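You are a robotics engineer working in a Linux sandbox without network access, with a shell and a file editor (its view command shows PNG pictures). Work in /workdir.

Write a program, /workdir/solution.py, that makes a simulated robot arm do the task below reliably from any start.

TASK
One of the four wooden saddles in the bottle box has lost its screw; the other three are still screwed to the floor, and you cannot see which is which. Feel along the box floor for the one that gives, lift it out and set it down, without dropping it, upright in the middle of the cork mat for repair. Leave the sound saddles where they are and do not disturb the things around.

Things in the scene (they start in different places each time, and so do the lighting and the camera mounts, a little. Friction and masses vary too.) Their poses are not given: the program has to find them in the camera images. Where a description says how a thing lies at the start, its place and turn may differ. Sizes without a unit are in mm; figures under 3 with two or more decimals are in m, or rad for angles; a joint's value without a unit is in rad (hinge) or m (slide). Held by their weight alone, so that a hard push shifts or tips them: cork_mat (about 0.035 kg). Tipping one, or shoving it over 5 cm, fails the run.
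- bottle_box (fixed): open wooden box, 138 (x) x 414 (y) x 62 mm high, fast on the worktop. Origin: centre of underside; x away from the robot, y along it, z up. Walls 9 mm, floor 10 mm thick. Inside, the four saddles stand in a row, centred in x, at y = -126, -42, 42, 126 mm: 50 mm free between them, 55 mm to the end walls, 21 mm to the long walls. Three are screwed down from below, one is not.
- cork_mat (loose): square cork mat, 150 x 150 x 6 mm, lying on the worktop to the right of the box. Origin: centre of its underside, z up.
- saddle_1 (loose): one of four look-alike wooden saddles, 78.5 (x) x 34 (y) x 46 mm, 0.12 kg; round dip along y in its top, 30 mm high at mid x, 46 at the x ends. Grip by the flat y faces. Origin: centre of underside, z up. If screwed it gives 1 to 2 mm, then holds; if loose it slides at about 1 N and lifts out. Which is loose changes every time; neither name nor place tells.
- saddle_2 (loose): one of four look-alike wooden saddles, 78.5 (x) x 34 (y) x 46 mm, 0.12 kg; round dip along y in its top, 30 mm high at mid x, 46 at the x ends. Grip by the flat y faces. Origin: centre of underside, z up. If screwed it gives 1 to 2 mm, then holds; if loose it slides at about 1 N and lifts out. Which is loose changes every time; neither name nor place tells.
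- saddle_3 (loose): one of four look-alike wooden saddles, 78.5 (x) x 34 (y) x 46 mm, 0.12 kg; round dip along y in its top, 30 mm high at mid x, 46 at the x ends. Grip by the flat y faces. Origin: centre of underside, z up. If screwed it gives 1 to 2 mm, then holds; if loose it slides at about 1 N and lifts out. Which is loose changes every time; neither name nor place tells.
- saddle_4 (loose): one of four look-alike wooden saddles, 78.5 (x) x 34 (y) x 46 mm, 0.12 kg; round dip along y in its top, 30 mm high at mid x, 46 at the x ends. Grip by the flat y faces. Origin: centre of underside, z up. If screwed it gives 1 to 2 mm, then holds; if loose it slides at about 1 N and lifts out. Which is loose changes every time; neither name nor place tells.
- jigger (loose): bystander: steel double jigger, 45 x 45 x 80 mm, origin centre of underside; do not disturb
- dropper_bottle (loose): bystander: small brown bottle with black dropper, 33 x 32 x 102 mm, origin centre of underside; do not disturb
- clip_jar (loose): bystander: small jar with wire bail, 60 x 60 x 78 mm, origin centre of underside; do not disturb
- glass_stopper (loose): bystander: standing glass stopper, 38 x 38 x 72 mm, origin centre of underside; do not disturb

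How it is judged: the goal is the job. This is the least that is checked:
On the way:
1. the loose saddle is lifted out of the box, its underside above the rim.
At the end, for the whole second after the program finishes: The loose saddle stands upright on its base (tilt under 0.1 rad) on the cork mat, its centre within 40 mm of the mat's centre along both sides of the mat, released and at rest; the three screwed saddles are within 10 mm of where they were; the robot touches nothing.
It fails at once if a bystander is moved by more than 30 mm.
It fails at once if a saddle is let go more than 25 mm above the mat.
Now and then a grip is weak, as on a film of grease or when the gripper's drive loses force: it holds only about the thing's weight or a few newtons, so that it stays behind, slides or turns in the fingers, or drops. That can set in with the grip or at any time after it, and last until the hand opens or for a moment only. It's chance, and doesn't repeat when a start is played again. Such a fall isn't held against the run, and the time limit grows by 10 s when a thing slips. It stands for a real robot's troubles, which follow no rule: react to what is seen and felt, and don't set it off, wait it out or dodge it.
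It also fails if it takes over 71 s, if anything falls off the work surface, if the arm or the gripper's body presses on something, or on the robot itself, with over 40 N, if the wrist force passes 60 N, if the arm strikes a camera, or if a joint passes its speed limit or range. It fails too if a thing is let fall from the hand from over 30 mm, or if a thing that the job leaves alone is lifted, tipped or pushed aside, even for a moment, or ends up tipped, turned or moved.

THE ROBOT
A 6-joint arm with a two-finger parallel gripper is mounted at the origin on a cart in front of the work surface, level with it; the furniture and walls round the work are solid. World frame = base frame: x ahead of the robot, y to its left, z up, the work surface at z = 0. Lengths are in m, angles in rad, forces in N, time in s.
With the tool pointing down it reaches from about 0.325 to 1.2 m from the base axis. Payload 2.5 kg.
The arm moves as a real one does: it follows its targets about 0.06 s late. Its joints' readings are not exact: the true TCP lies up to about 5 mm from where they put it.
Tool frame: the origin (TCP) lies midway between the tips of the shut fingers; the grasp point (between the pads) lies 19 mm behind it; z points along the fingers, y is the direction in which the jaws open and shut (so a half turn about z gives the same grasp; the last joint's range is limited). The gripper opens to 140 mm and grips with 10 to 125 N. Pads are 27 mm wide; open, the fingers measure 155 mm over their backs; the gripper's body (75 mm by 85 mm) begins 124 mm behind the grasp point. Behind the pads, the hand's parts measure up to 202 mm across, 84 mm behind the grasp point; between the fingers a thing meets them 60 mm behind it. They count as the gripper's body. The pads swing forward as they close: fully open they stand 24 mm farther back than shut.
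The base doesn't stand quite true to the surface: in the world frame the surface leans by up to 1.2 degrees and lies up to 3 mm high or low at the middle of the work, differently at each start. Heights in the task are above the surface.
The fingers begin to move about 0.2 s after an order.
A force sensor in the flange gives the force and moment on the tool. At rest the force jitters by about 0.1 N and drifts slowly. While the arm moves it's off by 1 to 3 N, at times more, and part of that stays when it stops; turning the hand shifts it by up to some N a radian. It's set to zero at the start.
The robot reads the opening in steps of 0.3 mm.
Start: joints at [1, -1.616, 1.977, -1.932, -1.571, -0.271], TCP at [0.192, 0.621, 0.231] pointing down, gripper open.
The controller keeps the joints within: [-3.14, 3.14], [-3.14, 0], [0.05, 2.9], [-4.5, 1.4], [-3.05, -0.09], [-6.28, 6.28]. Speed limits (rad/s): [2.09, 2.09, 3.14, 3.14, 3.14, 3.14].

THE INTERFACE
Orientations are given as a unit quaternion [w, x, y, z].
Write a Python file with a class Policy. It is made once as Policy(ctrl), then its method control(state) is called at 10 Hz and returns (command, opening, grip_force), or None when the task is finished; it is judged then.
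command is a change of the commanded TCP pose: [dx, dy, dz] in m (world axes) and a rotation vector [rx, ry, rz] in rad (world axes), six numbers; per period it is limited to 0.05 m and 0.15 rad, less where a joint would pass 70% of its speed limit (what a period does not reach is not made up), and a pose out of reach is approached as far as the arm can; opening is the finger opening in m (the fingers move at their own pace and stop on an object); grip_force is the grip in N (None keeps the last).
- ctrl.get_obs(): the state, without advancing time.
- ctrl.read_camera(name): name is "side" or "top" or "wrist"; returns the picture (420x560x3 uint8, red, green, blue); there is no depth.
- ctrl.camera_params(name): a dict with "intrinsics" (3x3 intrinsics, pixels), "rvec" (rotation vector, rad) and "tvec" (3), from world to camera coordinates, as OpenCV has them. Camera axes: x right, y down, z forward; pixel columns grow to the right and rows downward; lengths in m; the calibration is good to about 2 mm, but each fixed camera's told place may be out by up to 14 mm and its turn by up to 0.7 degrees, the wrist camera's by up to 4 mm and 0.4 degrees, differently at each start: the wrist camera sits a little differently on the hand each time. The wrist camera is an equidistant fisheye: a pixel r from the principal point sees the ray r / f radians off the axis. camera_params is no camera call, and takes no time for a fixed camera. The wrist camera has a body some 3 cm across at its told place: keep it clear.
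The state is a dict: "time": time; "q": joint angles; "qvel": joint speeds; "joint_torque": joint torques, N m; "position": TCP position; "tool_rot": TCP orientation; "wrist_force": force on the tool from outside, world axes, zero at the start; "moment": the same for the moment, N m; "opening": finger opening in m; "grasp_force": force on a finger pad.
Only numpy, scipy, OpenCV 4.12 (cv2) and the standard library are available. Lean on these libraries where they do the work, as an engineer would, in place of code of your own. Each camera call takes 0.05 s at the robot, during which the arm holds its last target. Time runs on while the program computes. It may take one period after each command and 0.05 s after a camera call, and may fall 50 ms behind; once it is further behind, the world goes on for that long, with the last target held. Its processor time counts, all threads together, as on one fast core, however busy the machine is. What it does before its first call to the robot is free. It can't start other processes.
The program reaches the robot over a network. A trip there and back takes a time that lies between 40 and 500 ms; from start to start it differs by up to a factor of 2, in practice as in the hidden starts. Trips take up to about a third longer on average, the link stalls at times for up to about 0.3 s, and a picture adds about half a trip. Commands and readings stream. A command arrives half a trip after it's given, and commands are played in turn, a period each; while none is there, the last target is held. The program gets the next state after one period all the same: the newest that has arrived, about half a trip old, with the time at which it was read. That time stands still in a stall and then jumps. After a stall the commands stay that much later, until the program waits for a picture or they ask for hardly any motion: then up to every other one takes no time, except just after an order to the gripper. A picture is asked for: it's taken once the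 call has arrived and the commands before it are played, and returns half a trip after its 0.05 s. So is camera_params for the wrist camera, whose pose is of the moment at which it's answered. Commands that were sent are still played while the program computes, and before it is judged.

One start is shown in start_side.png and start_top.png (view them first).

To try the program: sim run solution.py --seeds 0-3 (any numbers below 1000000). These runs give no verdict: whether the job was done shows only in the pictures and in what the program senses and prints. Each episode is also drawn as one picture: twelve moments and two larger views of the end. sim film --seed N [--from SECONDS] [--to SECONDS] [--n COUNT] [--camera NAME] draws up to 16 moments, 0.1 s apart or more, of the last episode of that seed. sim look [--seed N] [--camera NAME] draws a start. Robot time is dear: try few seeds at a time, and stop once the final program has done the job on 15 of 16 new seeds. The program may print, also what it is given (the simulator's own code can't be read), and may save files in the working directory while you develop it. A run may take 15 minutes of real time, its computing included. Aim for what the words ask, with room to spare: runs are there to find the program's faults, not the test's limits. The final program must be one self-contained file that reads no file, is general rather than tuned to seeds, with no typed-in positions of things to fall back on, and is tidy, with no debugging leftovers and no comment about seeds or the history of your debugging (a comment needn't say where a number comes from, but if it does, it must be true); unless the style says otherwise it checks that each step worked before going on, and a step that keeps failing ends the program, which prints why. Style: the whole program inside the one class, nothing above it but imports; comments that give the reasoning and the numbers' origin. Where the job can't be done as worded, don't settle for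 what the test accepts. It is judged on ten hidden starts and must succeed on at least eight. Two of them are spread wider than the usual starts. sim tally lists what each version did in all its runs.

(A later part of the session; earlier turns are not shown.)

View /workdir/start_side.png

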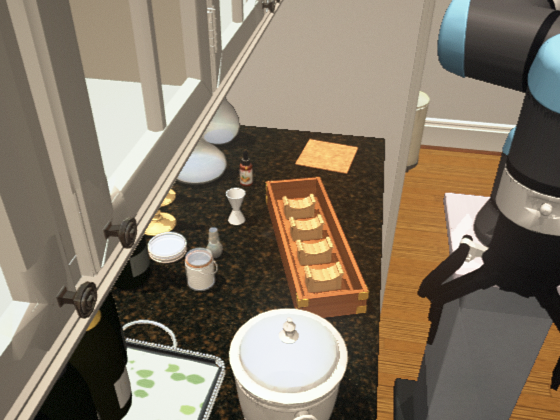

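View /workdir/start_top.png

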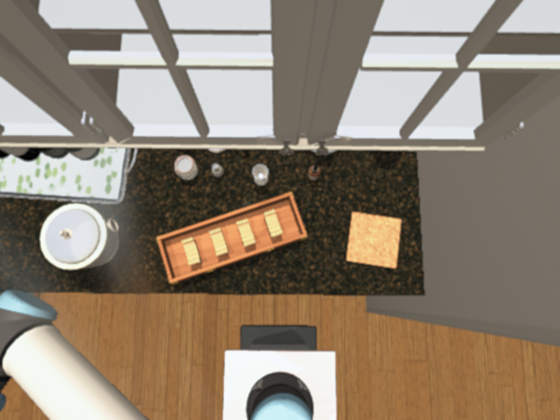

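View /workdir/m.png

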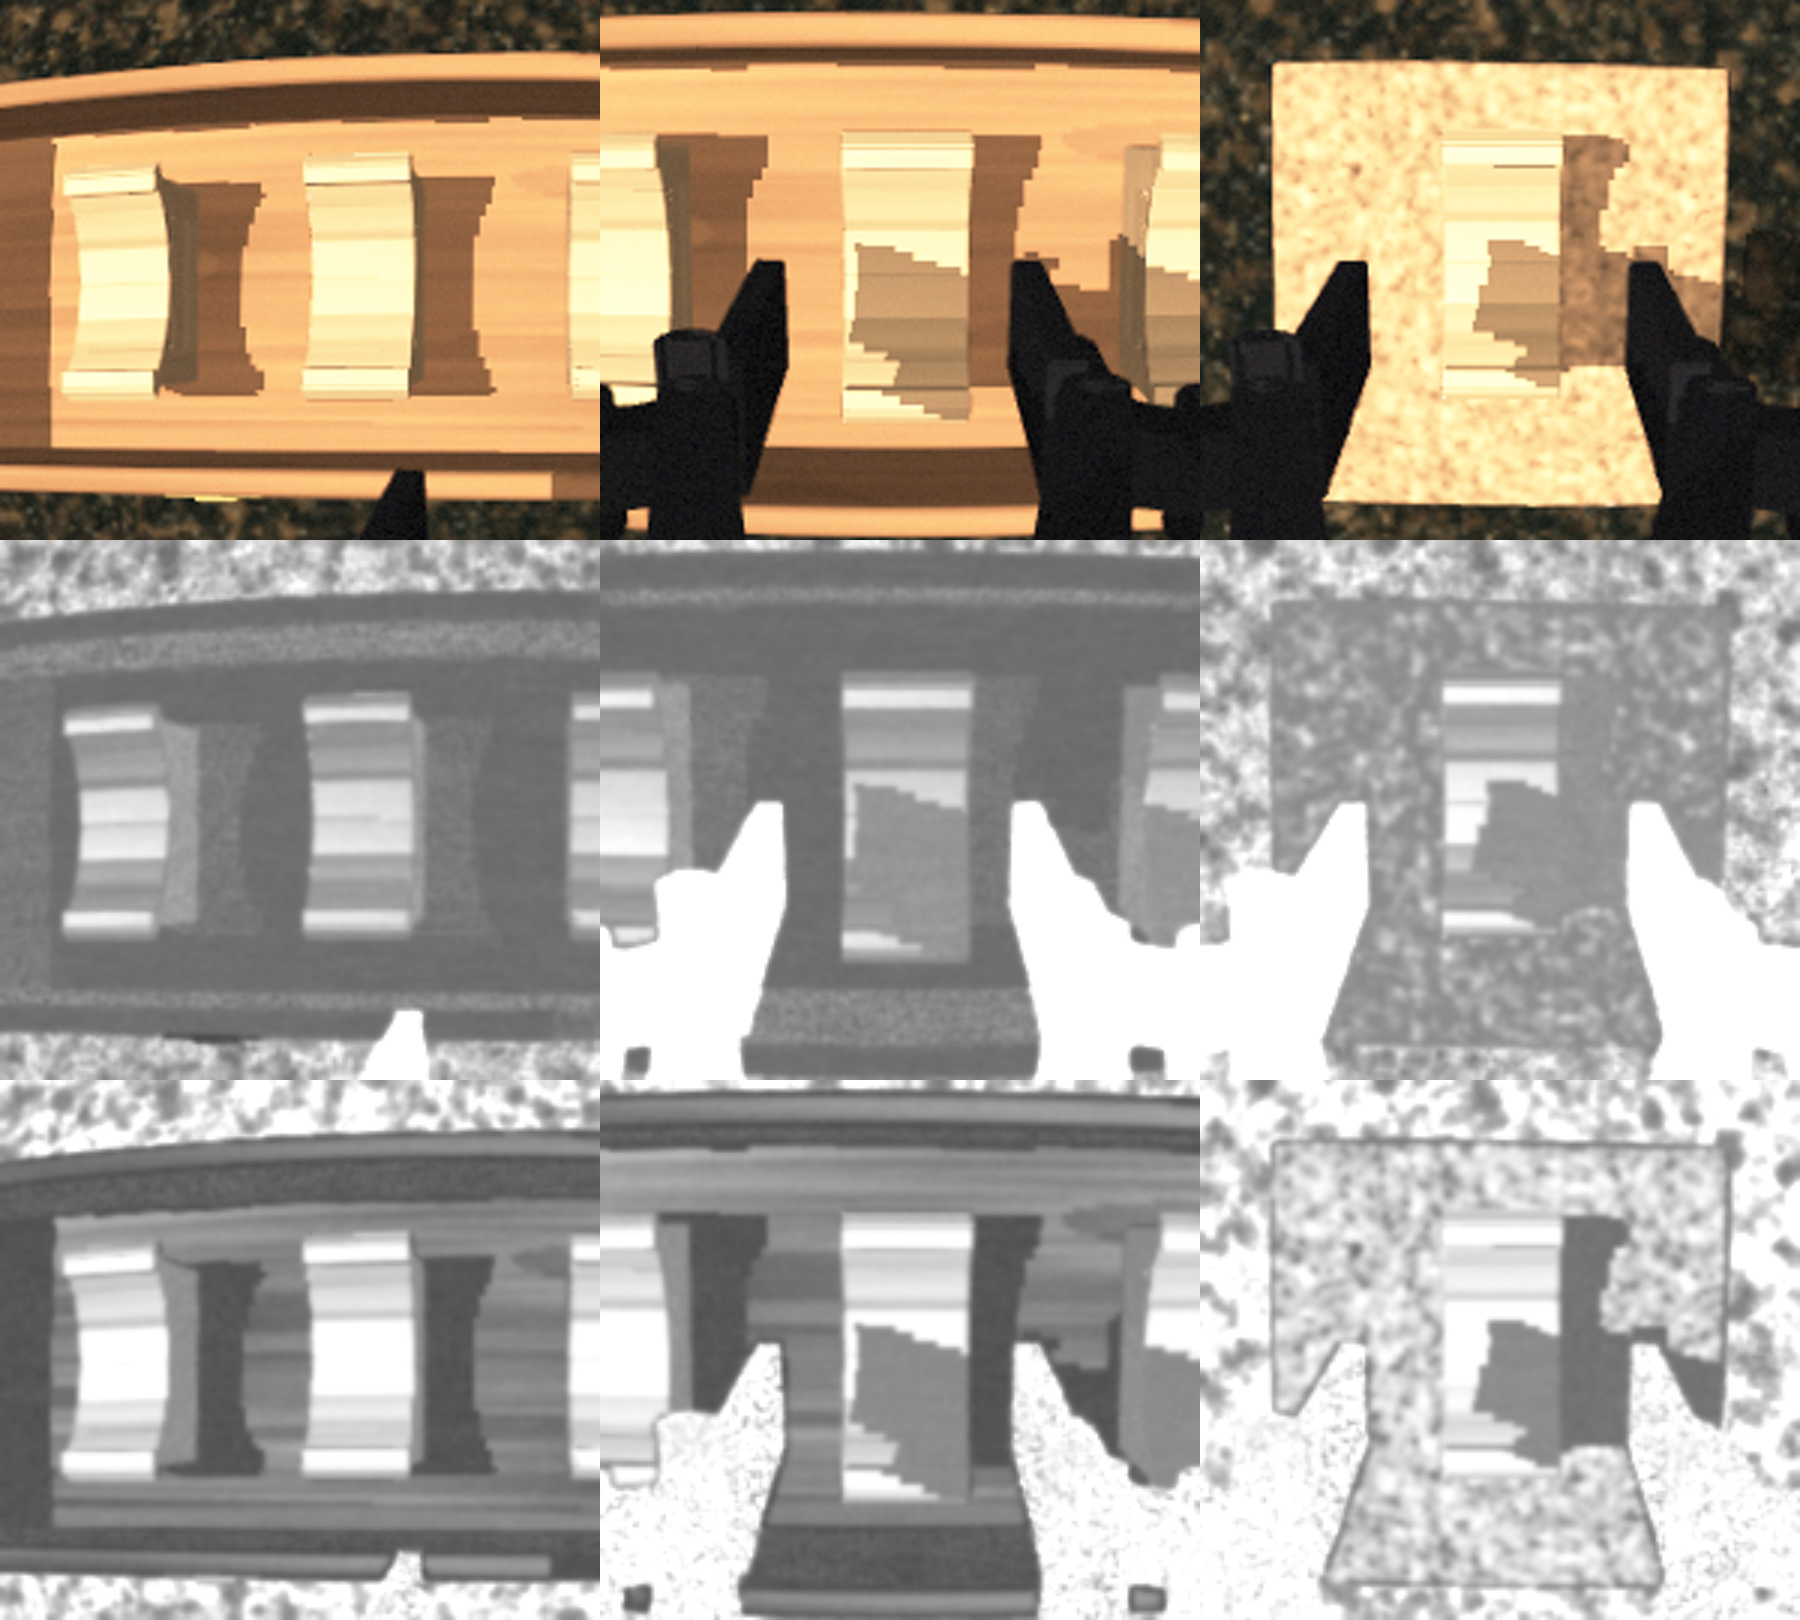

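```bash
cd /workdir; for s in $(seq 100 129); do sim look --seed $s --camera top; done > l.txt; python3 -c "
import cv2,numpy as np
I=[cv2.imread(l.split()[-1])[120:320,90:470] for l in open('l.txt')]
cv2.imwrite('m.png',np.vstack([np.hstack(I[i:i+5]) for i in range(0,30,5)]))"
```

View /workdir/m.png

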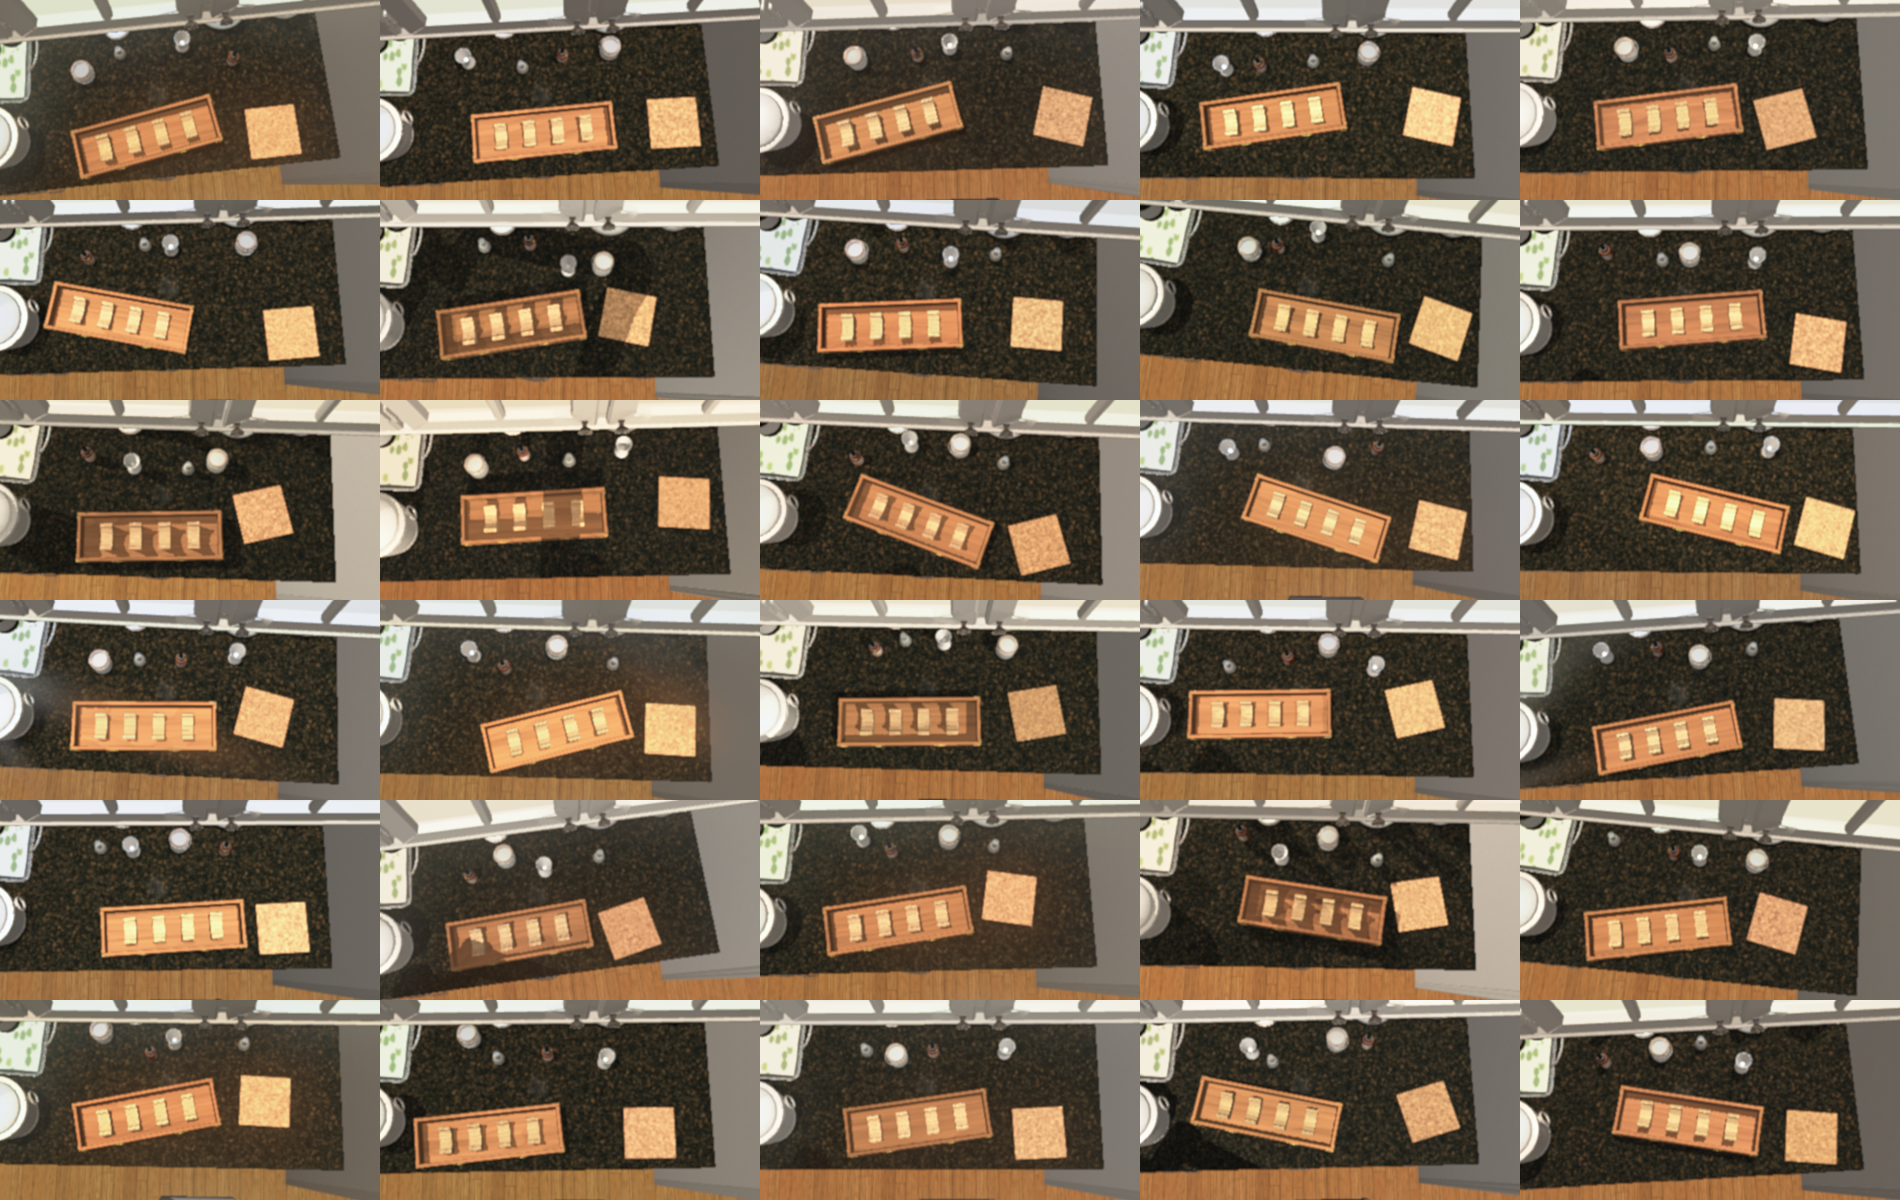

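```bash
cd /workdir; cat > solution.py <<'E'
import cv2
import numpy as np
from scipy.optimize import least_squares, minimize
from scipy.spatial.transform import Rotation


class Policy:
    """Finds the unscrewed saddle by feel and stands it on the cork mat.

    The top camera finds box and mat roughly, the wrist camera exactly. The open
    fingers straddle one saddle after another just above the box floor and nudge
    it sideways; the one that gives is gripped, carried over and set down.
    The job is one generator that yields a pose change per control period.
    Lengths are in m, angles in rad, forces in N.
    """

    # Sizes, from the task.
    BOX = np.array([0.138, 0.414])
    RIM, FLOOR, WALL = 0.062, 0.010, 0.009
    SLOTS = (-0.126, -0.042, 0.042, 0.126)      # the mat's end first
    MAT = np.array([0.150, 0.150])
    MAT_TOP = 0.006
    LENGTH, WIDTH, HEIGHT, DIP = 0.0785, 0.034, 0.046, 0.030

    # A wall cabinet hangs over the back of the worktop. Leaning the hand about the
    # jaws' axis keeps the wrist some 5 cm farther from it; the pads stay upright.
    LEAN = 0.14
    # 8 mm free on each side of a saddle, and narrow enough that a finger misses
    # the next saddle at the end of a nudge.
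    STRADDLE = 0.050
    # Fingertips above the floor: low, so that a nudge slides and doesn't tip.
    SKIM = 0.006
    # Ample for a 1.2 N saddle, yet light enough that it would slide in the pads
    # before a jam brought the wrist near its 60 N.
    GRIP = 15.0
    # Above the sensor's error in motion (up to 3 N) and a loose saddle's 1 N.
    FIRM = 4.0
    UP = np.array([0.0, 0.0, 1.0])

    class Failure(Exception):
        """A step that can't be done; it ends the program."""

    def __init__(self, ctrl):
        self.ctrl = ctrl
        self.state = None
        self.target = self.turn = None          # commanded TCP position and orientation
        self.opening = self.STRADDLE
        self.box = self.box_turn = None         # middle of the box's floor, orientation
        self.yaw = None                         # the box's turn about the vertical
        self.mat = self.mat_turn = None         # middle of the mat's top, orientation
        self.box_tint = None                    # blue/green ratio of the box's wood
        # The wrist camera's mounting error (up to 4 mm), measured during the run.
        self.side_error = self.height_error = 0.0
        self.steps = self.job()

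    def control(self, state):
        self.state = state
        try:
            return next(self.steps), self.opening, self.GRIP
        except StopIteration:
            return None
        except self.Failure as why:
            print(f"Stopped: {why}.")
            return None

    # ------------------------------------------------------------------ the job

    def job(self):
        self.target = np.array(self.state["position"])
        self.turn = Rotation.from_quat(self.state["tool_rot"], scalar_first=True)
        yield from self.survey()
        slot, saddle = yield from self.find_loose()
        screwed = [self.slot(y) for y in self.SLOTS if y != slot]
        yaw = self.yaw
        for _ in range(4):
            last_seen = yield from self.transfer(saddle, yaw)
            saddle, yaw = yield from self.look_for_saddle(last_seen, screwed)
            off_centre = np.abs(self.mat_turn.inv().apply(saddle - self.mat)[:2]).max()
            if off_centre < 0.020:
                print(f"Done: the saddle stands {off_centre * 1000:.0f} mm from the mat's middle.")
                return
            print("The saddle isn't in the middle of the mat: taking it again.")
            yield from self.straddle(saddle, yaw)
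        raise self.Failure("the saddle slipped in four tries")

    def survey(self):
        """Finds the mat and the box, ending above the box."""
        top = self.picture("top")
        # The window takes in the whole worktop that the arm can reach.
        box, self.yaw = self.find_rectangle(top, self.BOX, [0.55, 0.0, self.RIM], (0.33, 0.65))
        mat, _ = self.find_rectangle(top, self.MAT, [0.55, 0.0, self.MAT_TOP], (0.33, 0.65),
                                     box=(box, self.yaw))

        # Cross at the starting height, which clears all that stands on the worktop,
        # and look from the box's side of the mat, away from the wall.
        view = self.viewpoint(mat + [0.0, 0.04, 0.0], 0.0)
        yield from self.move([*view[:2], self.target[2]], self.hand(0.0), speed=0.55)
        yield from self.move(view)
        yield from self.settle()
        self.mat, self.mat_turn = self.measure(self.picture("wrist"), self.MAT, mat)

        yield from self.move(self.viewpoint(box - self.RIM * self.UP, self.yaw),
                             self.hand(self.yaw), speed=0.4)
        yield from self.settle()
        shot = self.picture("wrist")
        rim, self.box_turn = self.measure(shot, self.BOX, box, self.yaw)
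        self.box = rim - self.box_turn.apply((self.RIM - self.FLOOR) * self.UP)
        self.yaw = self.box_turn.as_euler("ZYX")[0]
        # The bare floor between and beside the saddles shows the wood's tint in this light.
        bare = [[x, y, 0.0] for x in np.linspace(-0.04, 0.04, 9) for y in (-0.084, 0.0, 0.084)]
        colour = self.sample(cv2.blur(shot["image"], (5, 5)),
                             self.project(shot, self.box + self.box_turn.apply(bare))[None])[0]
        self.box_tint = np.median(colour[:, 2] / (colour[:, 1] + 1e-3))

    def find_loose(self):
        """Nudges the saddles in turn. Returns the loose one's slot and where it now
        stands, with the open fingers on either side of it."""
        first = self.slot(self.SLOTS[0])
        yield from self.move(self.above(first, self.yaw, self.RIM), self.hand(self.yaw))
        yield from self.settle()
        self.side_error = self.finger_middle(self.picture("wrist"))
        yield from self.feel_floor(first)

        along = self.box_turn.apply([0.0, -1.0, 0.0])
        free = (self.STRADDLE - self.WIDTH) / 2
        # A screwed saddle gives up to 2 mm and the hand some 1 mm; 7 mm is past doubt.
        shove = 0.007
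        for index, y in enumerate(self.SLOTS):
            saddle = self.slot(y)
            if index:
                yield from self.straddle(saddle, self.yaw)
            middle, unloaded = self.target, self.force()
            yield from self.move(middle + (free - 0.004) * along)
            # Sideways the hand's stiffness was measured as 9 N/mm: at most about 15 N.
            if (yield from self.creep(along, 0.004 + shove, 0.0012, unloaded)):
                print(f"Saddle {index + 1} from the mat's end holds.")
                yield from self.move(middle)
                continue
            print(f"Saddle {index + 1} from the mat's end gives.")
            yield from self.move(middle + shove * along)
            return y, saddle + shove * along
        raise self.Failure("none of the four saddles gives")

    def feel_floor(self, saddle):
        """Touches the floor beside a saddle to learn its height, and ends just above it."""
        yield from self.move(self.above(saddle, self.yaw, self.RIM))
        yield from self.move(self.above(saddle, self.yaw, 0.008), speed=0.12)
        yield from self.settle()
        # Downward the stiffness was measured as 30 N/mm: at most about 20 N.
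        if not (yield from self.creep(-self.UP, 0.018, 0.0006, self.force())):
            raise self.Failure("the box's floor isn't where the camera saw it")
        self.height_error = self.state["position"][2] - saddle[2]
        yield from self.move(self.above(saddle, self.yaw, self.SKIM))
        yield from self.settle()

    def straddle(self, saddle, yaw):
        """Goes up, over and down until the open fingers stand on either side of a saddle."""
        self.opening = self.STRADDLE
        over = self.above(saddle, yaw, 0.0)
        over[2] = self.above(self.box, yaw, self.RIM)[2]      # 10 mm above the rim
        if self.target[2] < over[2]:
            yield from self.move([*self.target[:2], over[2]])
        yield from self.move(over, self.hand(yaw))
        yield from self.settle()
        unloaded = self.force()
        if not (yield from self.move(self.above(saddle, yaw, self.SKIM), speed=0.12,
                                     stop=lambda: self.load(unloaded) > 2 * self.FIRM)):
            yield from self.move(over)
            raise self.Failure("the fingers met something on the way down beside a saddle")
        yield from self.settle()

    def transfer(self, saddle, yaw):
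        """Grips the straddled saddle, takes it to the mat and lets go. Returns the
        place on the surface near which it should now be, also if it slipped."""
        yield from self.fingers(0.0)
        low = self.target
        if not self.holding():
            print("The fingers closed on nothing.")
            yield from self.fingers(self.STRADDLE)
            return saddle
        # The first 4 mm by feel: a saddle that is fast after all must not be wrenched.
        if (yield from self.creep(self.UP, 0.004, 0.0012, self.force(), 2 * self.FIRM)):
            yield from self.fingers(self.STRADDLE)
            raise self.Failure("the saddle gave sideways but doesn't lift")

        # The underside goes 28 mm above the rim: the pads overlap the saddle by 24 mm,
        # so it clears even if it has slid to the very fingertips.
        high = self.above(self.box, yaw, self.RIM - self.FLOOR + 0.028 + self.SKIM)[2]
        yield from self.move([*low[:2], high], stop=lambda: not self.gripping())
        if self.gripping():
            goal = self.above(self.mat, self.yaw, self.SKIM)
            yield from self.move([*goal[:2], high], self.hand(self.yaw), speed=0.3,
                                 stop=lambda: not self.holding())
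        else:
            print("The grip is weak: putting the saddle back.")
            goal = low
        if self.holding():
            yield from self.set_down(goal)
        if not self.holding():
            print("The saddle slipped out of the fingers.")
        yield from self.fingers(self.STRADDLE)
        return np.array([*self.target[:2], saddle[2]])

    def set_down(self, goal):
        """Lowers the held saddle until it's felt to stand, or is lost."""
        unloaded = self.force()
        # Quickly to 6 mm short of the goal, unless it hangs low and lands early.
        yield from self.move(goal + 0.006 * self.UP, speed=0.12,
                             stop=lambda: not self.holding() or self.load(unloaded) > 2 * self.FIRM)
        yield from self.hold(2)
        if self.holding():
            # If the grip is too weak to pass on any force, the fingertips land instead.
            reach = self.target[2] - goal[2] + self.SKIM + 0.006
            if not (yield from self.creep(-self.UP, reach, 0.0007, unloaded)):
                raise self.Failure("nothing was felt under the saddle")

    def look_for_saddle(self, near, screwed):
        """Backs off and returns where the loose saddle stands, and its yaw."""
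        view = self.viewpoint(near, self.yaw)
        yield from self.move([*self.target[:2], view[2]])
        yield from self.move(view, self.hand(self.yaw))
        yield from self.settle()
        match, saddle, yaw, lying = self.find_saddle(self.picture("wrist"), near, screwed)
        if match < 0.4:
            raise self.Failure("the loose saddle can't be seen")
        if lying:
            raise self.Failure("the saddle has fallen on its side")
        return saddle, yaw

    # ------------------------------------------------------------------ places

    def slot(self, y):
        return self.box + self.box_turn.apply([0.0, y, 0.0])

    def hand(self, yaw):
        """Pointing down, jaws across a saddle of this yaw, camera on the far side."""
        return Rotation.from_euler("ZYX", [yaw, -self.LEAN, np.pi])

    def above(self, point, yaw, height):
        """The TCP position that puts the fingertips this high over a point that was seen."""
        return (point - self.hand(yaw).apply([0.0, self.side_error, 0.0])
                + (height + self.height_error) * self.UP)

    def viewpoint(self, point, yaw):
        """From here the wrist camera sees a point on the surface clear of the fingers,
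        and the whole box at once, while it stays below the cabinet."""
        return point + Rotation.from_euler("z", yaw).apply([-0.07, 0.0, 0.13])

    # ------------------------------------------------------------------ motion and touch

    def command(self, position, turn):
        change = np.r_[position - self.target, (turn * self.turn.inv()).as_rotvec()]
        self.target, self.turn = position, turn
        return change

    def hold(self, periods):
        for _ in range(periods):
            yield np.zeros(6)

    def move(self, goal, turn=None, speed=0.25, stop=None):
        """A straight move with a cosine speed profile. False if stop() ended it early."""
        start, start_turn = self.target, self.turn
        way = np.asarray(goal) - start
        spin = np.zeros(3) if turn is None else (turn * start_turn.inv()).as_rotvec()
        length = np.linalg.norm(way)
        # Peaks of `speed`, 1 rad/s and 1 m/s^2 keep the joints below the controller's clipping.
        seconds = np.pi / 2 * max(length / speed, np.linalg.norm(spin), np.sqrt(2 * length))
        periods = int(np.ceil(10 * seconds))
        for i in range(1, periods + 1):
            if stop and stop():
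                return False
            share = (1 - np.cos(np.pi * i / periods)) / 2
            yield self.command(start + share * way, Rotation.from_rotvec(share * spin) * start_turn)
        return True

    def settle(self):
        """Waits until the arm reports that it rests at its target."""
        for _ in range(20):
            yield np.zeros(6)
            if (np.linalg.norm(self.state["position"] - self.target) < 0.0005
                    and np.abs(self.state["qvel"]).max() < 0.02):
                return
        raise self.Failure("the arm doesn't reach its target")

    def creep(self, direction, distance, lead, unloaded, limit=FIRM):
        """Advances until something resists (True) or the distance is covered (False).

        The target is never more than `lead` ahead of the newest reading, so however late
        the readings come, the force overshoots by no more than lead times stiffness.
        """
        end = self.target + distance * direction
        pressed = 0
        for _ in range(100):
            pressed = pressed + 1 if (unloaded - self.force()) @ direction > limit else 0
            if pressed == 3:                    # it lasts at rest, so it isn't sensor error
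                return True
            if not pressed and (end - self.state["position"]) @ direction < 0.0003:
                return False
            ahead = (self.target - self.state["position"]) @ direction
            step = 0.0 if pressed else max(0.0, min(lead - ahead, (end - self.target) @ direction))
            yield self.command(self.target + step * direction, self.turn)
        raise self.Failure("the arm doesn't follow")

    def fingers(self, opening):
        """Orders an opening and waits until the fingers have moved and stopped."""
        self.opening = opening
        yield from self.hold(3)
        for _ in range(15):
            before = self.state
            yield np.zeros(6)
            now = self.state
            arrived = abs(now["opening"] - opening) < 0.002 or (opening == 0.0 and self.holding())
            if arrived and now["time"] > before["time"] and abs(now["opening"] - before["opening"]) < 0.0005:
                return
        if opening:
            raise self.Failure("the fingers don't open")

    def force(self):
        return np.array(self.state["wrist_force"])

    def load(self, unloaded):
        return np.linalg.norm(self.force() - unloaded)

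    def holding(self):
        return abs(self.state["opening"] - self.WIDTH) < 0.005

    def gripping(self):
        return self.holding() and self.state["grasp_force"] > self.GRIP / 2

    # ------------------------------------------------------------------ vision

    def picture(self, name):
        image = self.ctrl.read_camera(name).astype(np.float32)
        camera = self.ctrl.camera_params(name)
        return {"image": image, "fisheye": name == "wrist", "K": np.array(camera["intrinsics"]),
                "R": Rotation.from_rotvec(camera["rvec"]).as_matrix(), "t": np.array(camera["tvec"])}

    @staticmethod
    def project(shot, points):
        """World points (..., 3) to pixels (..., 2)."""
        seen = points @ shot["R"].T + shot["t"]
        across, depth = seen[..., :2], seen[..., 2:]
        radius = np.linalg.norm(across, axis=-1, keepdims=True) + 1e-12
        scale = np.arctan2(radius, depth) / radius if shot["fisheye"] else 1 / depth
        return across * scale * np.diag(shot["K"])[:2] + shot["K"][:2, 2]

    @staticmethod
    def sample(image, pixels):
        return cv2.remap(image, pixels.astype(np.float32), None, cv2.INTER_LINEAR)

    @staticmethod
    def ramp(value, low, high):
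        return np.clip((value - low) / (high - low), 0.0, 1.0)

    @staticmethod
    def beyond(x, y, size, yaw):
        """How far points lie outside a centred, turned rectangle (negative inside)."""
        c, s = np.cos(yaw), np.sin(yaw)
        return np.maximum(np.abs(c * x + s * y) - size[0] / 2, np.abs(c * y - s * x) - size[1] / 2)

    def plan(self, shot, image, centre, half, cell):
        """A picture resampled on a level grid round a point: the grid and its values."""
        x, y = np.mgrid[-half[0]:half[0]:cell, -half[1]:half[1]:cell]
        grid = np.dstack([x, y, np.zeros_like(x)]) + centre
        return grid, self.sample(image, self.project(shot, grid))

    def best_rectangle(self, grid, values, size, yaws, border):
        """Where a rectangle's inside most exceeds its border: contrast, centre, yaw."""
        cell = grid[1, 0, 0] - grid[0, 0, 0]
        reach = int((np.hypot(*size) / 2 + 1.5 * border) / cell)
        x, y = np.mgrid[-reach:reach + 1, -reach:reach + 1] * cell
        found = []
        for yaw in yaws:
            out = self.beyond(x, y, size, yaw)
            inside, ring = out < 0, (out >= 0) & (out < border)
            contrast = cv2.filter2D(values, -1, inside / inside.sum() - ring / ring.sum(),
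                                    borderType=cv2.BORDER_CONSTANT)
            _, best, _, (column, row) = cv2.minMaxLoc(contrast)
            found.append((best, grid[row, column], yaw))
        return max(found, key=lambda candidate: candidate[0])

    def find_rectangle(self, shot, size, centre, half, yaw=None, box=None):
        """Rough centre and yaw of a warm-coloured rectangle on the dark worktop,
        leaving out the box if its centre and yaw are given."""
        warm = self.ramp(shot["image"][..., 0] - shot["image"][..., 2], 20, 55)
        grid, values = self.plan(shot, warm, centre, half, 0.004)
        if box:
            away = grid - box[0]
            values[self.beyond(away[..., 0], away[..., 1], self.BOX + 0.01, box[1]) < 0] = 0
        yaws = np.radians(np.arange(-45, 45, 3)) if yaw is None else yaw + np.radians(np.arange(-5, 6))
        contrast, centre, yaw = self.best_rectangle(grid, values, size, yaws, 0.016)
        if contrast < 0.4:
            raise self.Failure(f"no {'box' if size is self.BOX else 'mat'} in the picture")
        return centre, yaw

    def measure(self, shot, size, rough, yaw=None):
        """Centre and orientation of the box's rim or the mat's top, from its outline.
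        The known size gives the height; the box is long enough to show its slope too."""
        # The top camera's errors come to some 30 mm on the worktop.
        centre, yaw = self.find_rectangle(shot, size, rough, size / 2 + 0.07, yaw)
        outline, outward = [], []
        for normal in np.array([[1, 0], [-1, 0], [0, 1], [0, -1]]):
            side = np.abs(normal[::-1])
            end = side @ size / 2 - 0.012       # short of the corners and their brass caps
            for along in np.arange(-end, end, 0.004):
                outline.append([*(normal * size / 2 + along * side), 0.0])
                outward.append([*normal, 0.0])
        outline, outward = np.array(outline), np.array(outward)

        def turn(pose):
            return Rotation.from_euler("ZX", [pose[3], pose[4] if size is self.BOX else 0.0])

        def pixels(pose, points):
            return self.project(shot, pose[:3] + turn(pose).apply(points))

        red = cv2.GaussianBlur(shot["image"][..., 0], (0, 0), 0.8)
        pose = np.r_[centre, yaw, 0.0]
        for radius in (8, 4, 3):
            at = pixels(pose, outline)
            normal = pixels(pose, outline + 0.001 * outward) - at
            normal /= np.linalg.norm(normal, axis=1, keepdims=True)
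            offsets = np.arange(-radius, radius + 0.1, 0.25)
            across = at[:, None] + offsets[:, None] * normal[:, None]
            fall = self.sample(red, across - normal[:, None]) - self.sample(red, across + normal[:, None])
            edge = at + offsets[fall.argmax(axis=1), None] * normal
            clear = fall.max(axis=1) > 20
            fit = least_squares(lambda p: ((pixels(p, outline) - edge) * normal).sum(axis=1) * clear,
                                pose, loss="cauchy", f_scale=0.5, max_nfev=15)
            pose = fit.x
        if np.mean(clear & (np.abs(fit.fun) < 1.0)) < 0.5:
            raise self.Failure(f"the {'box' if size is self.BOX else 'mat'}'s outline isn't clear")
        return pose[:3], turn(pose)

    def finger_middle(self, shot):
        """Where, along the jaws' axis, the camera sees the middle of the gap between the
        black fingertips. It's truly at zero, so this is the camera's sideways error."""
        across = np.arange(-0.04, 0.04, 0.0001)
        line = self.state["position"] + self.turn.apply(np.outer(across, [0, 1, 0]) + [0, 0, -0.003])
        dark = self.sample(shot["image"][..., 0], self.project(shot, line)[None])[0] < 45
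        left, right = across[dark & (across < -0.015)], across[dark & (across > 0.015)]
        if not (left.size and right.size and abs(right[0] - left[-1] - self.STRADDLE) < 0.006):
            raise self.Failure("the fingertips can't be made out")
        return (left[-1] + right[0]) / 2

    def saddle_wood(self, shot):
        """Per pixel, 0 to 1, how much it looks like a saddle: brighter than the worktop,
        warmer than the wall, paler than the box and not speckled like the cork."""
        red, green, blue = cv2.split(cv2.GaussianBlur(shot["image"], (0, 0), 0.8) + 1e-3)
        speckle = np.sqrt(np.abs(cv2.cornerMinEigenVal(np.log(green + 40), 5)))
        return (self.ramp(red, 50, 80) * self.ramp(1 - blue / red, 0.15, 0.22)
                * self.ramp(blue / green - self.box_tint, 0.015, 0.04)
                * self.ramp(speckle, 0.006, 0.003)).astype(np.float32)

    def silhouette(self, shot, base, yaw, lying=0):
        """Mask of a saddle on `base`: upright, or lying on one flat face (+1) or the other (-1)."""
        x = np.linspace(-0.5, 0.5, 9) * self.LENGTH
        # The dip as a parabola that stops 6 mm short of the ends.
        top = np.minimum(self.HEIGHT, self.DIP + (self.HEIGHT - self.DIP) * (x / (self.LENGTH / 2 - 0.006)) ** 2)
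        sections = np.array([[[a, side * self.WIDTH / 2, z] for side in (-1, 1) for z in (0.0, b)]
                             for a, b in zip(x, top)])
        if lying:
            sections = np.dstack([sections[..., 0], lying * (sections[..., 2] - self.HEIGHT / 2),
                                  sections[..., 1] + self.WIDTH / 2])
        corners = self.project(shot, base + sections @ Rotation.from_euler("z", yaw).as_matrix().T)
        corners = np.round(corners * 16).astype(np.int32)
        mask = np.zeros(shot["image"].shape[:2], np.uint8)
        for i in range(len(x) - 1):
            cv2.fillConvexPoly(mask, cv2.convexHull(corners[i:i + 2].reshape(-1, 2)), 1, shift=4)
        return mask

    def match(self, wood, mask):
        """Saddle wood inside a silhouette less that in a 6 pixel border round it."""
        ring = cv2.dilate(mask, np.ones((13, 13), np.uint8)) - mask
        return cv2.mean(wood, mask)[0] - cv2.mean(wood, ring)[0]

    def support(self, point):
        """The point on the box floor, the mat or the worktop straight below a point."""
        in_box = self.box_turn.inv().apply(point - self.box)
        if self.beyond(*in_box[:2], self.BOX, 0.0) < 0:
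            return point - in_box[2] * self.UP
        on_mat = self.beyond(*self.mat_turn.inv().apply(point - self.mat)[:2], self.MAT, 0.0) < 0
        return np.array([*point[:2], self.mat[2] - (0.0 if on_mat else self.MAT_TOP)])

    def find_saddle(self, shot, near, screwed):
        """The saddle near a point that isn't a screwed one: match, base, yaw, whether lying."""
        wood = self.saddle_wood(shot)
        for other in screwed:
            wood[cv2.dilate(self.silhouette(shot, other, self.yaw), np.ones((3, 3), np.uint8)) > 0] = 0
        grid, values = self.plan(shot, wood, self.support(near) + self.DIP * self.UP, (0.12, 0.17), 0.003)
        _, centre, yaw = self.best_rectangle(grid, values, (self.LENGTH, self.WIDTH + 0.006),
                                             np.radians(np.arange(-90, 90, 10)), 0.009)
        start = np.r_[centre[:2], yaw]
        base = self.support(centre)
        found = []
        for lying in (0, 1, -1):
            fit = minimize(lambda p: -self.match(wood, self.silhouette(shot, np.r_[p[:2], base[2]], p[2], lying)),
                           start, method="Nelder-Mead",
                           options={"initial_simplex": np.vstack([start, start + np.diag([0.004, 0.004, 0.08])]),
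                                    "maxfev": 70})
            found.append((-fit.fun, np.r_[fit.x[:2], base[2]], fit.x[2], bool(lying)))
        return max(found, key=lambda candidate: candidate[0])
E
cat > devtail.py <<'E'

import pickle as _pk, time as _t
_Base=Policy
class Policy(_Base):
    def __init__(s,c):
        super().__init__(c); s.log=[]; s.pics=[]; s.name='d/r_%d.pkl'%(_t.time()*1000); print(s.name)
    def dump(s):
        _pk.dump((s.log,s.pics,{k:getattr(s,k) for k in('box','box_turn','yaw','mat','mat_turn','box_tint','side_error','height_error')}),open(s.name,'wb'))
    def control(s,st):
        r=super().control(st); s.log.append((s.target,s.opening,st))
        if r is None or len(s.log)%25==0: s.dump()
        if r is None: print('box',s.box,s.yaw,'mat',s.mat,'tint',s.box_tint,'err',s.side_error,s.height_error)
        return r
    def picture(s,n):
        sh=super().picture(n); s.pics.append((dict(sh,image=sh['image'].astype(np.uint8)),s.state)); return sh
    def find_saddle(s,*a):
        r=super().find_saddle(*a); print('t',s.state['time'],'saddle',r); return r
np.set_printoptions(precision=4,suppress=True)
E
cat solution.py devtail.py > dev.py
cat > t1.py <<'E'
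import pickle,cv2,numpy as np,time
from solution import *
np.set_printoptions(precision=4,suppress=True)
log,pics=pickle.load(open('d/p1_s2.pkl','rb'))
def sh(i):
    _,n,im,p,st=pics[i]; return {"image":im.astype(np.float32),"fisheye":n=='wrist',"K":p['intrinsics'],"R":Rotation.from_rotvec(p['rvec']).as_matrix(),"t":p['tvec']}
s=Policy(None);t=time.time()
box,yaw=s.find_rectangle(sh(0),s.BOX,[.55,0,s.RIM],(.33,.65));print(box,yaw,time.time()-t)
mat,_=s.find_rectangle(sh(0),s.MAT,[.55,0,.006],(.33,.65),box=(box,yaw));print(mat,time.time()-t)
for i in (1,6,9):
    t=time.time();rim,R=s.measure(sh(i),s.BOX,box,yaw);print(rim,R.as_euler('ZYX'),time.time()-t)
rim,s.box_turn=s.measure(sh(1),s.BOX,box,yaw);s.box=rim-s.box_turn.apply([0,0,.052]);s.yaw=s.box_turn.as_euler('ZYX')[0]
s.mat,s.mat_turn=s.measure(sh(21),s.MAT,mat);print(s.mat)
shot=sh(1)
bare = [[x, y, 0.0] for x in np.linspace(-0.04, 0.04, 9) for y in (-0.084, 0.0, 0.084)]
c=s.sample(cv2.blur(shot["image"], (5, 5)),s.project(shot, s.box + s.box_turn.apply(bare))[None])[0];s.box_tint=np.median(c[:,2]/c[:,1]);print(c[:,2]/c[:,1])
for i in (2,6,9,12):
    s.state=pics[i][4];s.turn=Rotation.from_quat(s.state['tool_rot'],scalar_first=True);s.STRADDLE=.052;print(s.finger_middle(sh(i)))
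I=[]
for i,near,sc in((1,s.slot(.042),(-.126,-.042,.126)),(12,s.slot(-.126),(-.042,.042,.126)),(21,s.mat,())):
    t=time.time();r=s.find_saddle(sh(i),near,[s.slot(y) for y in sc]);print(r,near,time.time()-t)
    w=cv2.cvtColor((s.saddle_wood(sh(i))*255).astype(np.uint8),cv2.COLOR_GRAY2BGR);im=pics[i][2][...,::-1].copy()
    cs,_=cv2.findContours(s.silhouette(sh(i),r[1],r[2]),0,1);cv2.drawContours(im,cs,-1,(255,0,0));I.append(np.vstack([im,w]))
cv2.imwrite('m.png',np.hstack(I))
E
python3 t1.py
```

View /workdir/m.png

```text
[0.536 0.098 0.062] 0.0 0.1007232666015625
[ 0.52  -0.294  0.006] 0.21596074104309082
[0.5196 0.0993 0.0592] [0.0136 0.     0.0124] 0.03575468063354492
[0.5192 0.0985 0.0594] [0.0142 0.     0.0138] 0.0341954231262207
[0.5194 0.0993 0.0595] [0.0139 0.     0.0123] 0.03294968605041504
[ 0.5104 -0.2929 -0.0013]
[0.6541 0.6531 0.6511 0.655  0.6472 0.65   0.6501 0.6494 0.6488 0.6482
 0.6486 0.6516 0.6503 0.6478 0.6508 0.6497 0.6494 0.6504 0.6483 0.6481
 0.648  0.6515 0.6469 0.6491 0.6504 0.6482 0.6489]
0.0012000000000011793
0.0011500000000011779
0.0011500000000011779
0.0012000000000011793
(np.float64(0.5252585466003437), array([0.5193, 0.1398, 0.0077]), np.float64(0.053894354423868335), False) [0.519  0.1419 0.0077] 0.10124611854553223
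(np.float64(0.4739034629193652), array([ 0.5215, -0.027 ,  0.0056]), np.float64(0.05406435396989298), False) [ 0.5213 -0.026   0.0056] 0.09899449348449707
(np.float64(0.3610473826108603), array([ 0.5244, -0.2924, -0.0013]), np.float64(0.0861516205266058), False) [ 0.5104 -0.2929 -0.0013] 0.09811663627624512
```

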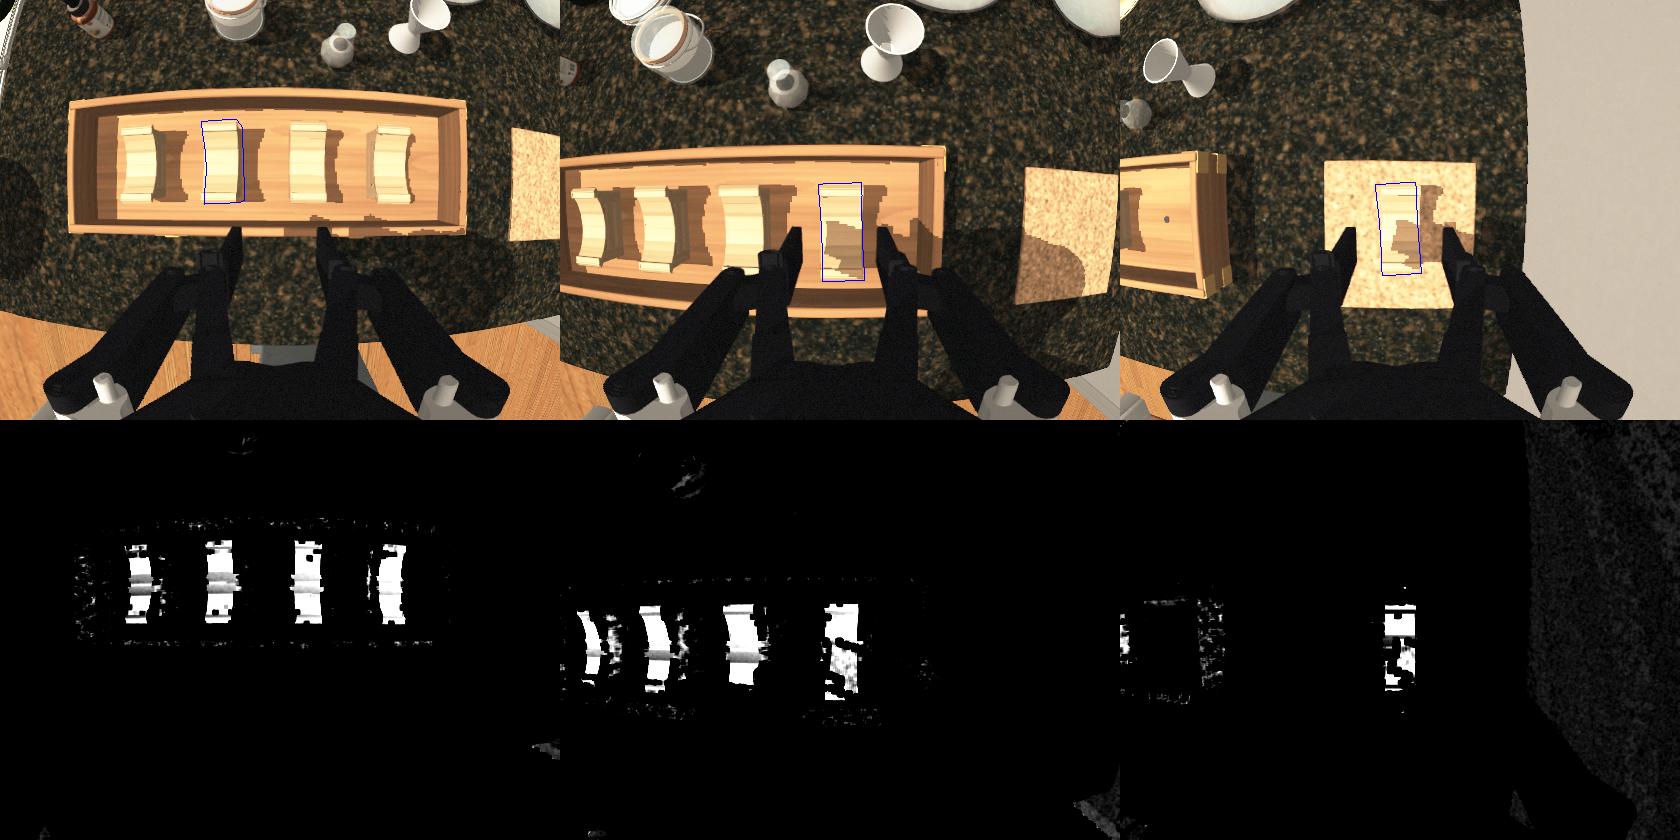

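```bash
cd /workdir; python3 - <<'E'
s=open('solution.py').read()
a=s.index("        speckle = np.sqrt"); b=s.index("    def silhouette")
s=s[:a]+'''        wood = (self.ramp(red, 50, 80) * self.ramp(1 - blue / red, 0.16, 0.22)
                * self.ramp(blue / green - self.box_tint, 0.015, 0.04)).astype(np.float32)
        corners = self.mat + self.mat_turn.apply(np.array([[1, 1, 0], [1, -1, 0], [-1, -1, 0], [-1, 1, 0]])
                                                 * (self.MAT[0] / 2 + 0.006))
        cork = cv2.fillConvexPoly(np.zeros(wood.shape, np.uint8), self.project(shot, corners).astype(np.int32), 1) > 0
        speckle = np.sqrt(np.abs(cv2.cornerMinEigenVal(np.log(green + 40), 5)))
        wood[cork] *= cv2.dilate(self.ramp(speckle, 0.005, 0.003), np.ones((5, 5), np.uint8))[cork]
        # Opening removes the worktop's brown flecks.
        return cv2.morphologyEx(wood, cv2.MORPH_OPEN, np.ones((7, 7), np.uint8))

'''+s[b:]
open('solution.py','w').write(s)
E
python3 t1.py | tail -3; cat solution.py devtail.py > dev.py; sim run dev.py --seeds 105-106;  sim run dev.py --seeds 114; sim run dev.py --seeds 123
```

```text
(np.float64(0.7302416753279056), array([0.5188, 0.1421, 0.0077]), np.float64(0.024267286238472352), False) [0.519  0.1419 0.0077] 0.09503889083862305
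(np.float64(0.929437532382782), array([ 0.5209, -0.0268,  0.0056]), np.float64(0.017541758056603414), False) [ 0.5213 -0.026   0.0056] 0.0936577320098877
(np.float64(0.44485573633643316), array([ 0.5257, -0.2935, -0.0013]), np.float64(-0.07495993996550646), False) [ 0.5104 -0.2929 -0.0013] 0.09217691421508789
seed 105: ran (6.88 s, 0.21 s of it while the program computed)
  peaks (forces smoothed over 0.04 s; joint_speed as a share of its limit): {'wrist_N': 1.72, 'joint_speed': 0.7}
  printed:
    d/r_1799227277897.pkl
    Stopped: the arm doesn't reach its target.
    box None -0.20943951023931956 mat None tint None err 0.0 0.0
seed 106: ran (6.73 s, 0.19 s of it while the program computed)
  peaks (forces smoothed over 0.04 s; joint_speed as a share of its limit): {'wrist_N': 7.06, 'joint_speed': 0.7}
  printed:
    d/r_1799227278003.pkl
    Stopped: the arm doesn't reach its target.
    box None 0.15707963267948966 mat None tint None err 0.0 0.0
seed 105 drawn, picture: /workdir/pics/film_6_105.png
seed 106 drawn, picture: /workdir/pics/film_6_106.png
2 run
seed 114: ran (7.05 s, 0.19 s of it while the program computed)
  peaks (forces smoothed over 0.04 s; joint_speed as a share of its limit): {'wrist_N': 1.71, 'joint_speed': 0.7}
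  printed:
    d/r_1799227288858.pkl
    Stopped: the arm doesn't reach its target.
    box None -0.20943951023931956 mat None tint None err 0.0 0.0
seed 114 drawn, picture: /workdir/pics/film_7_114.png
1 run
seed 123: ran (6.84 s, 0.2 s of it while the program computed)
  peaks (forces smoothed over 0.04 s; joint_speed as a share of its limit): {'wrist_N': 1.73, 'joint_speed': 0.7}
  printed:
    d/r_1799227299152.pkl
    Stopped: the arm doesn't reach its target.
    box None -0.15707963267948966 mat None tint None err 0.0 0.0
seed 123 drawn, picture: /workdir/pics/film_8_123.png
1 run
```

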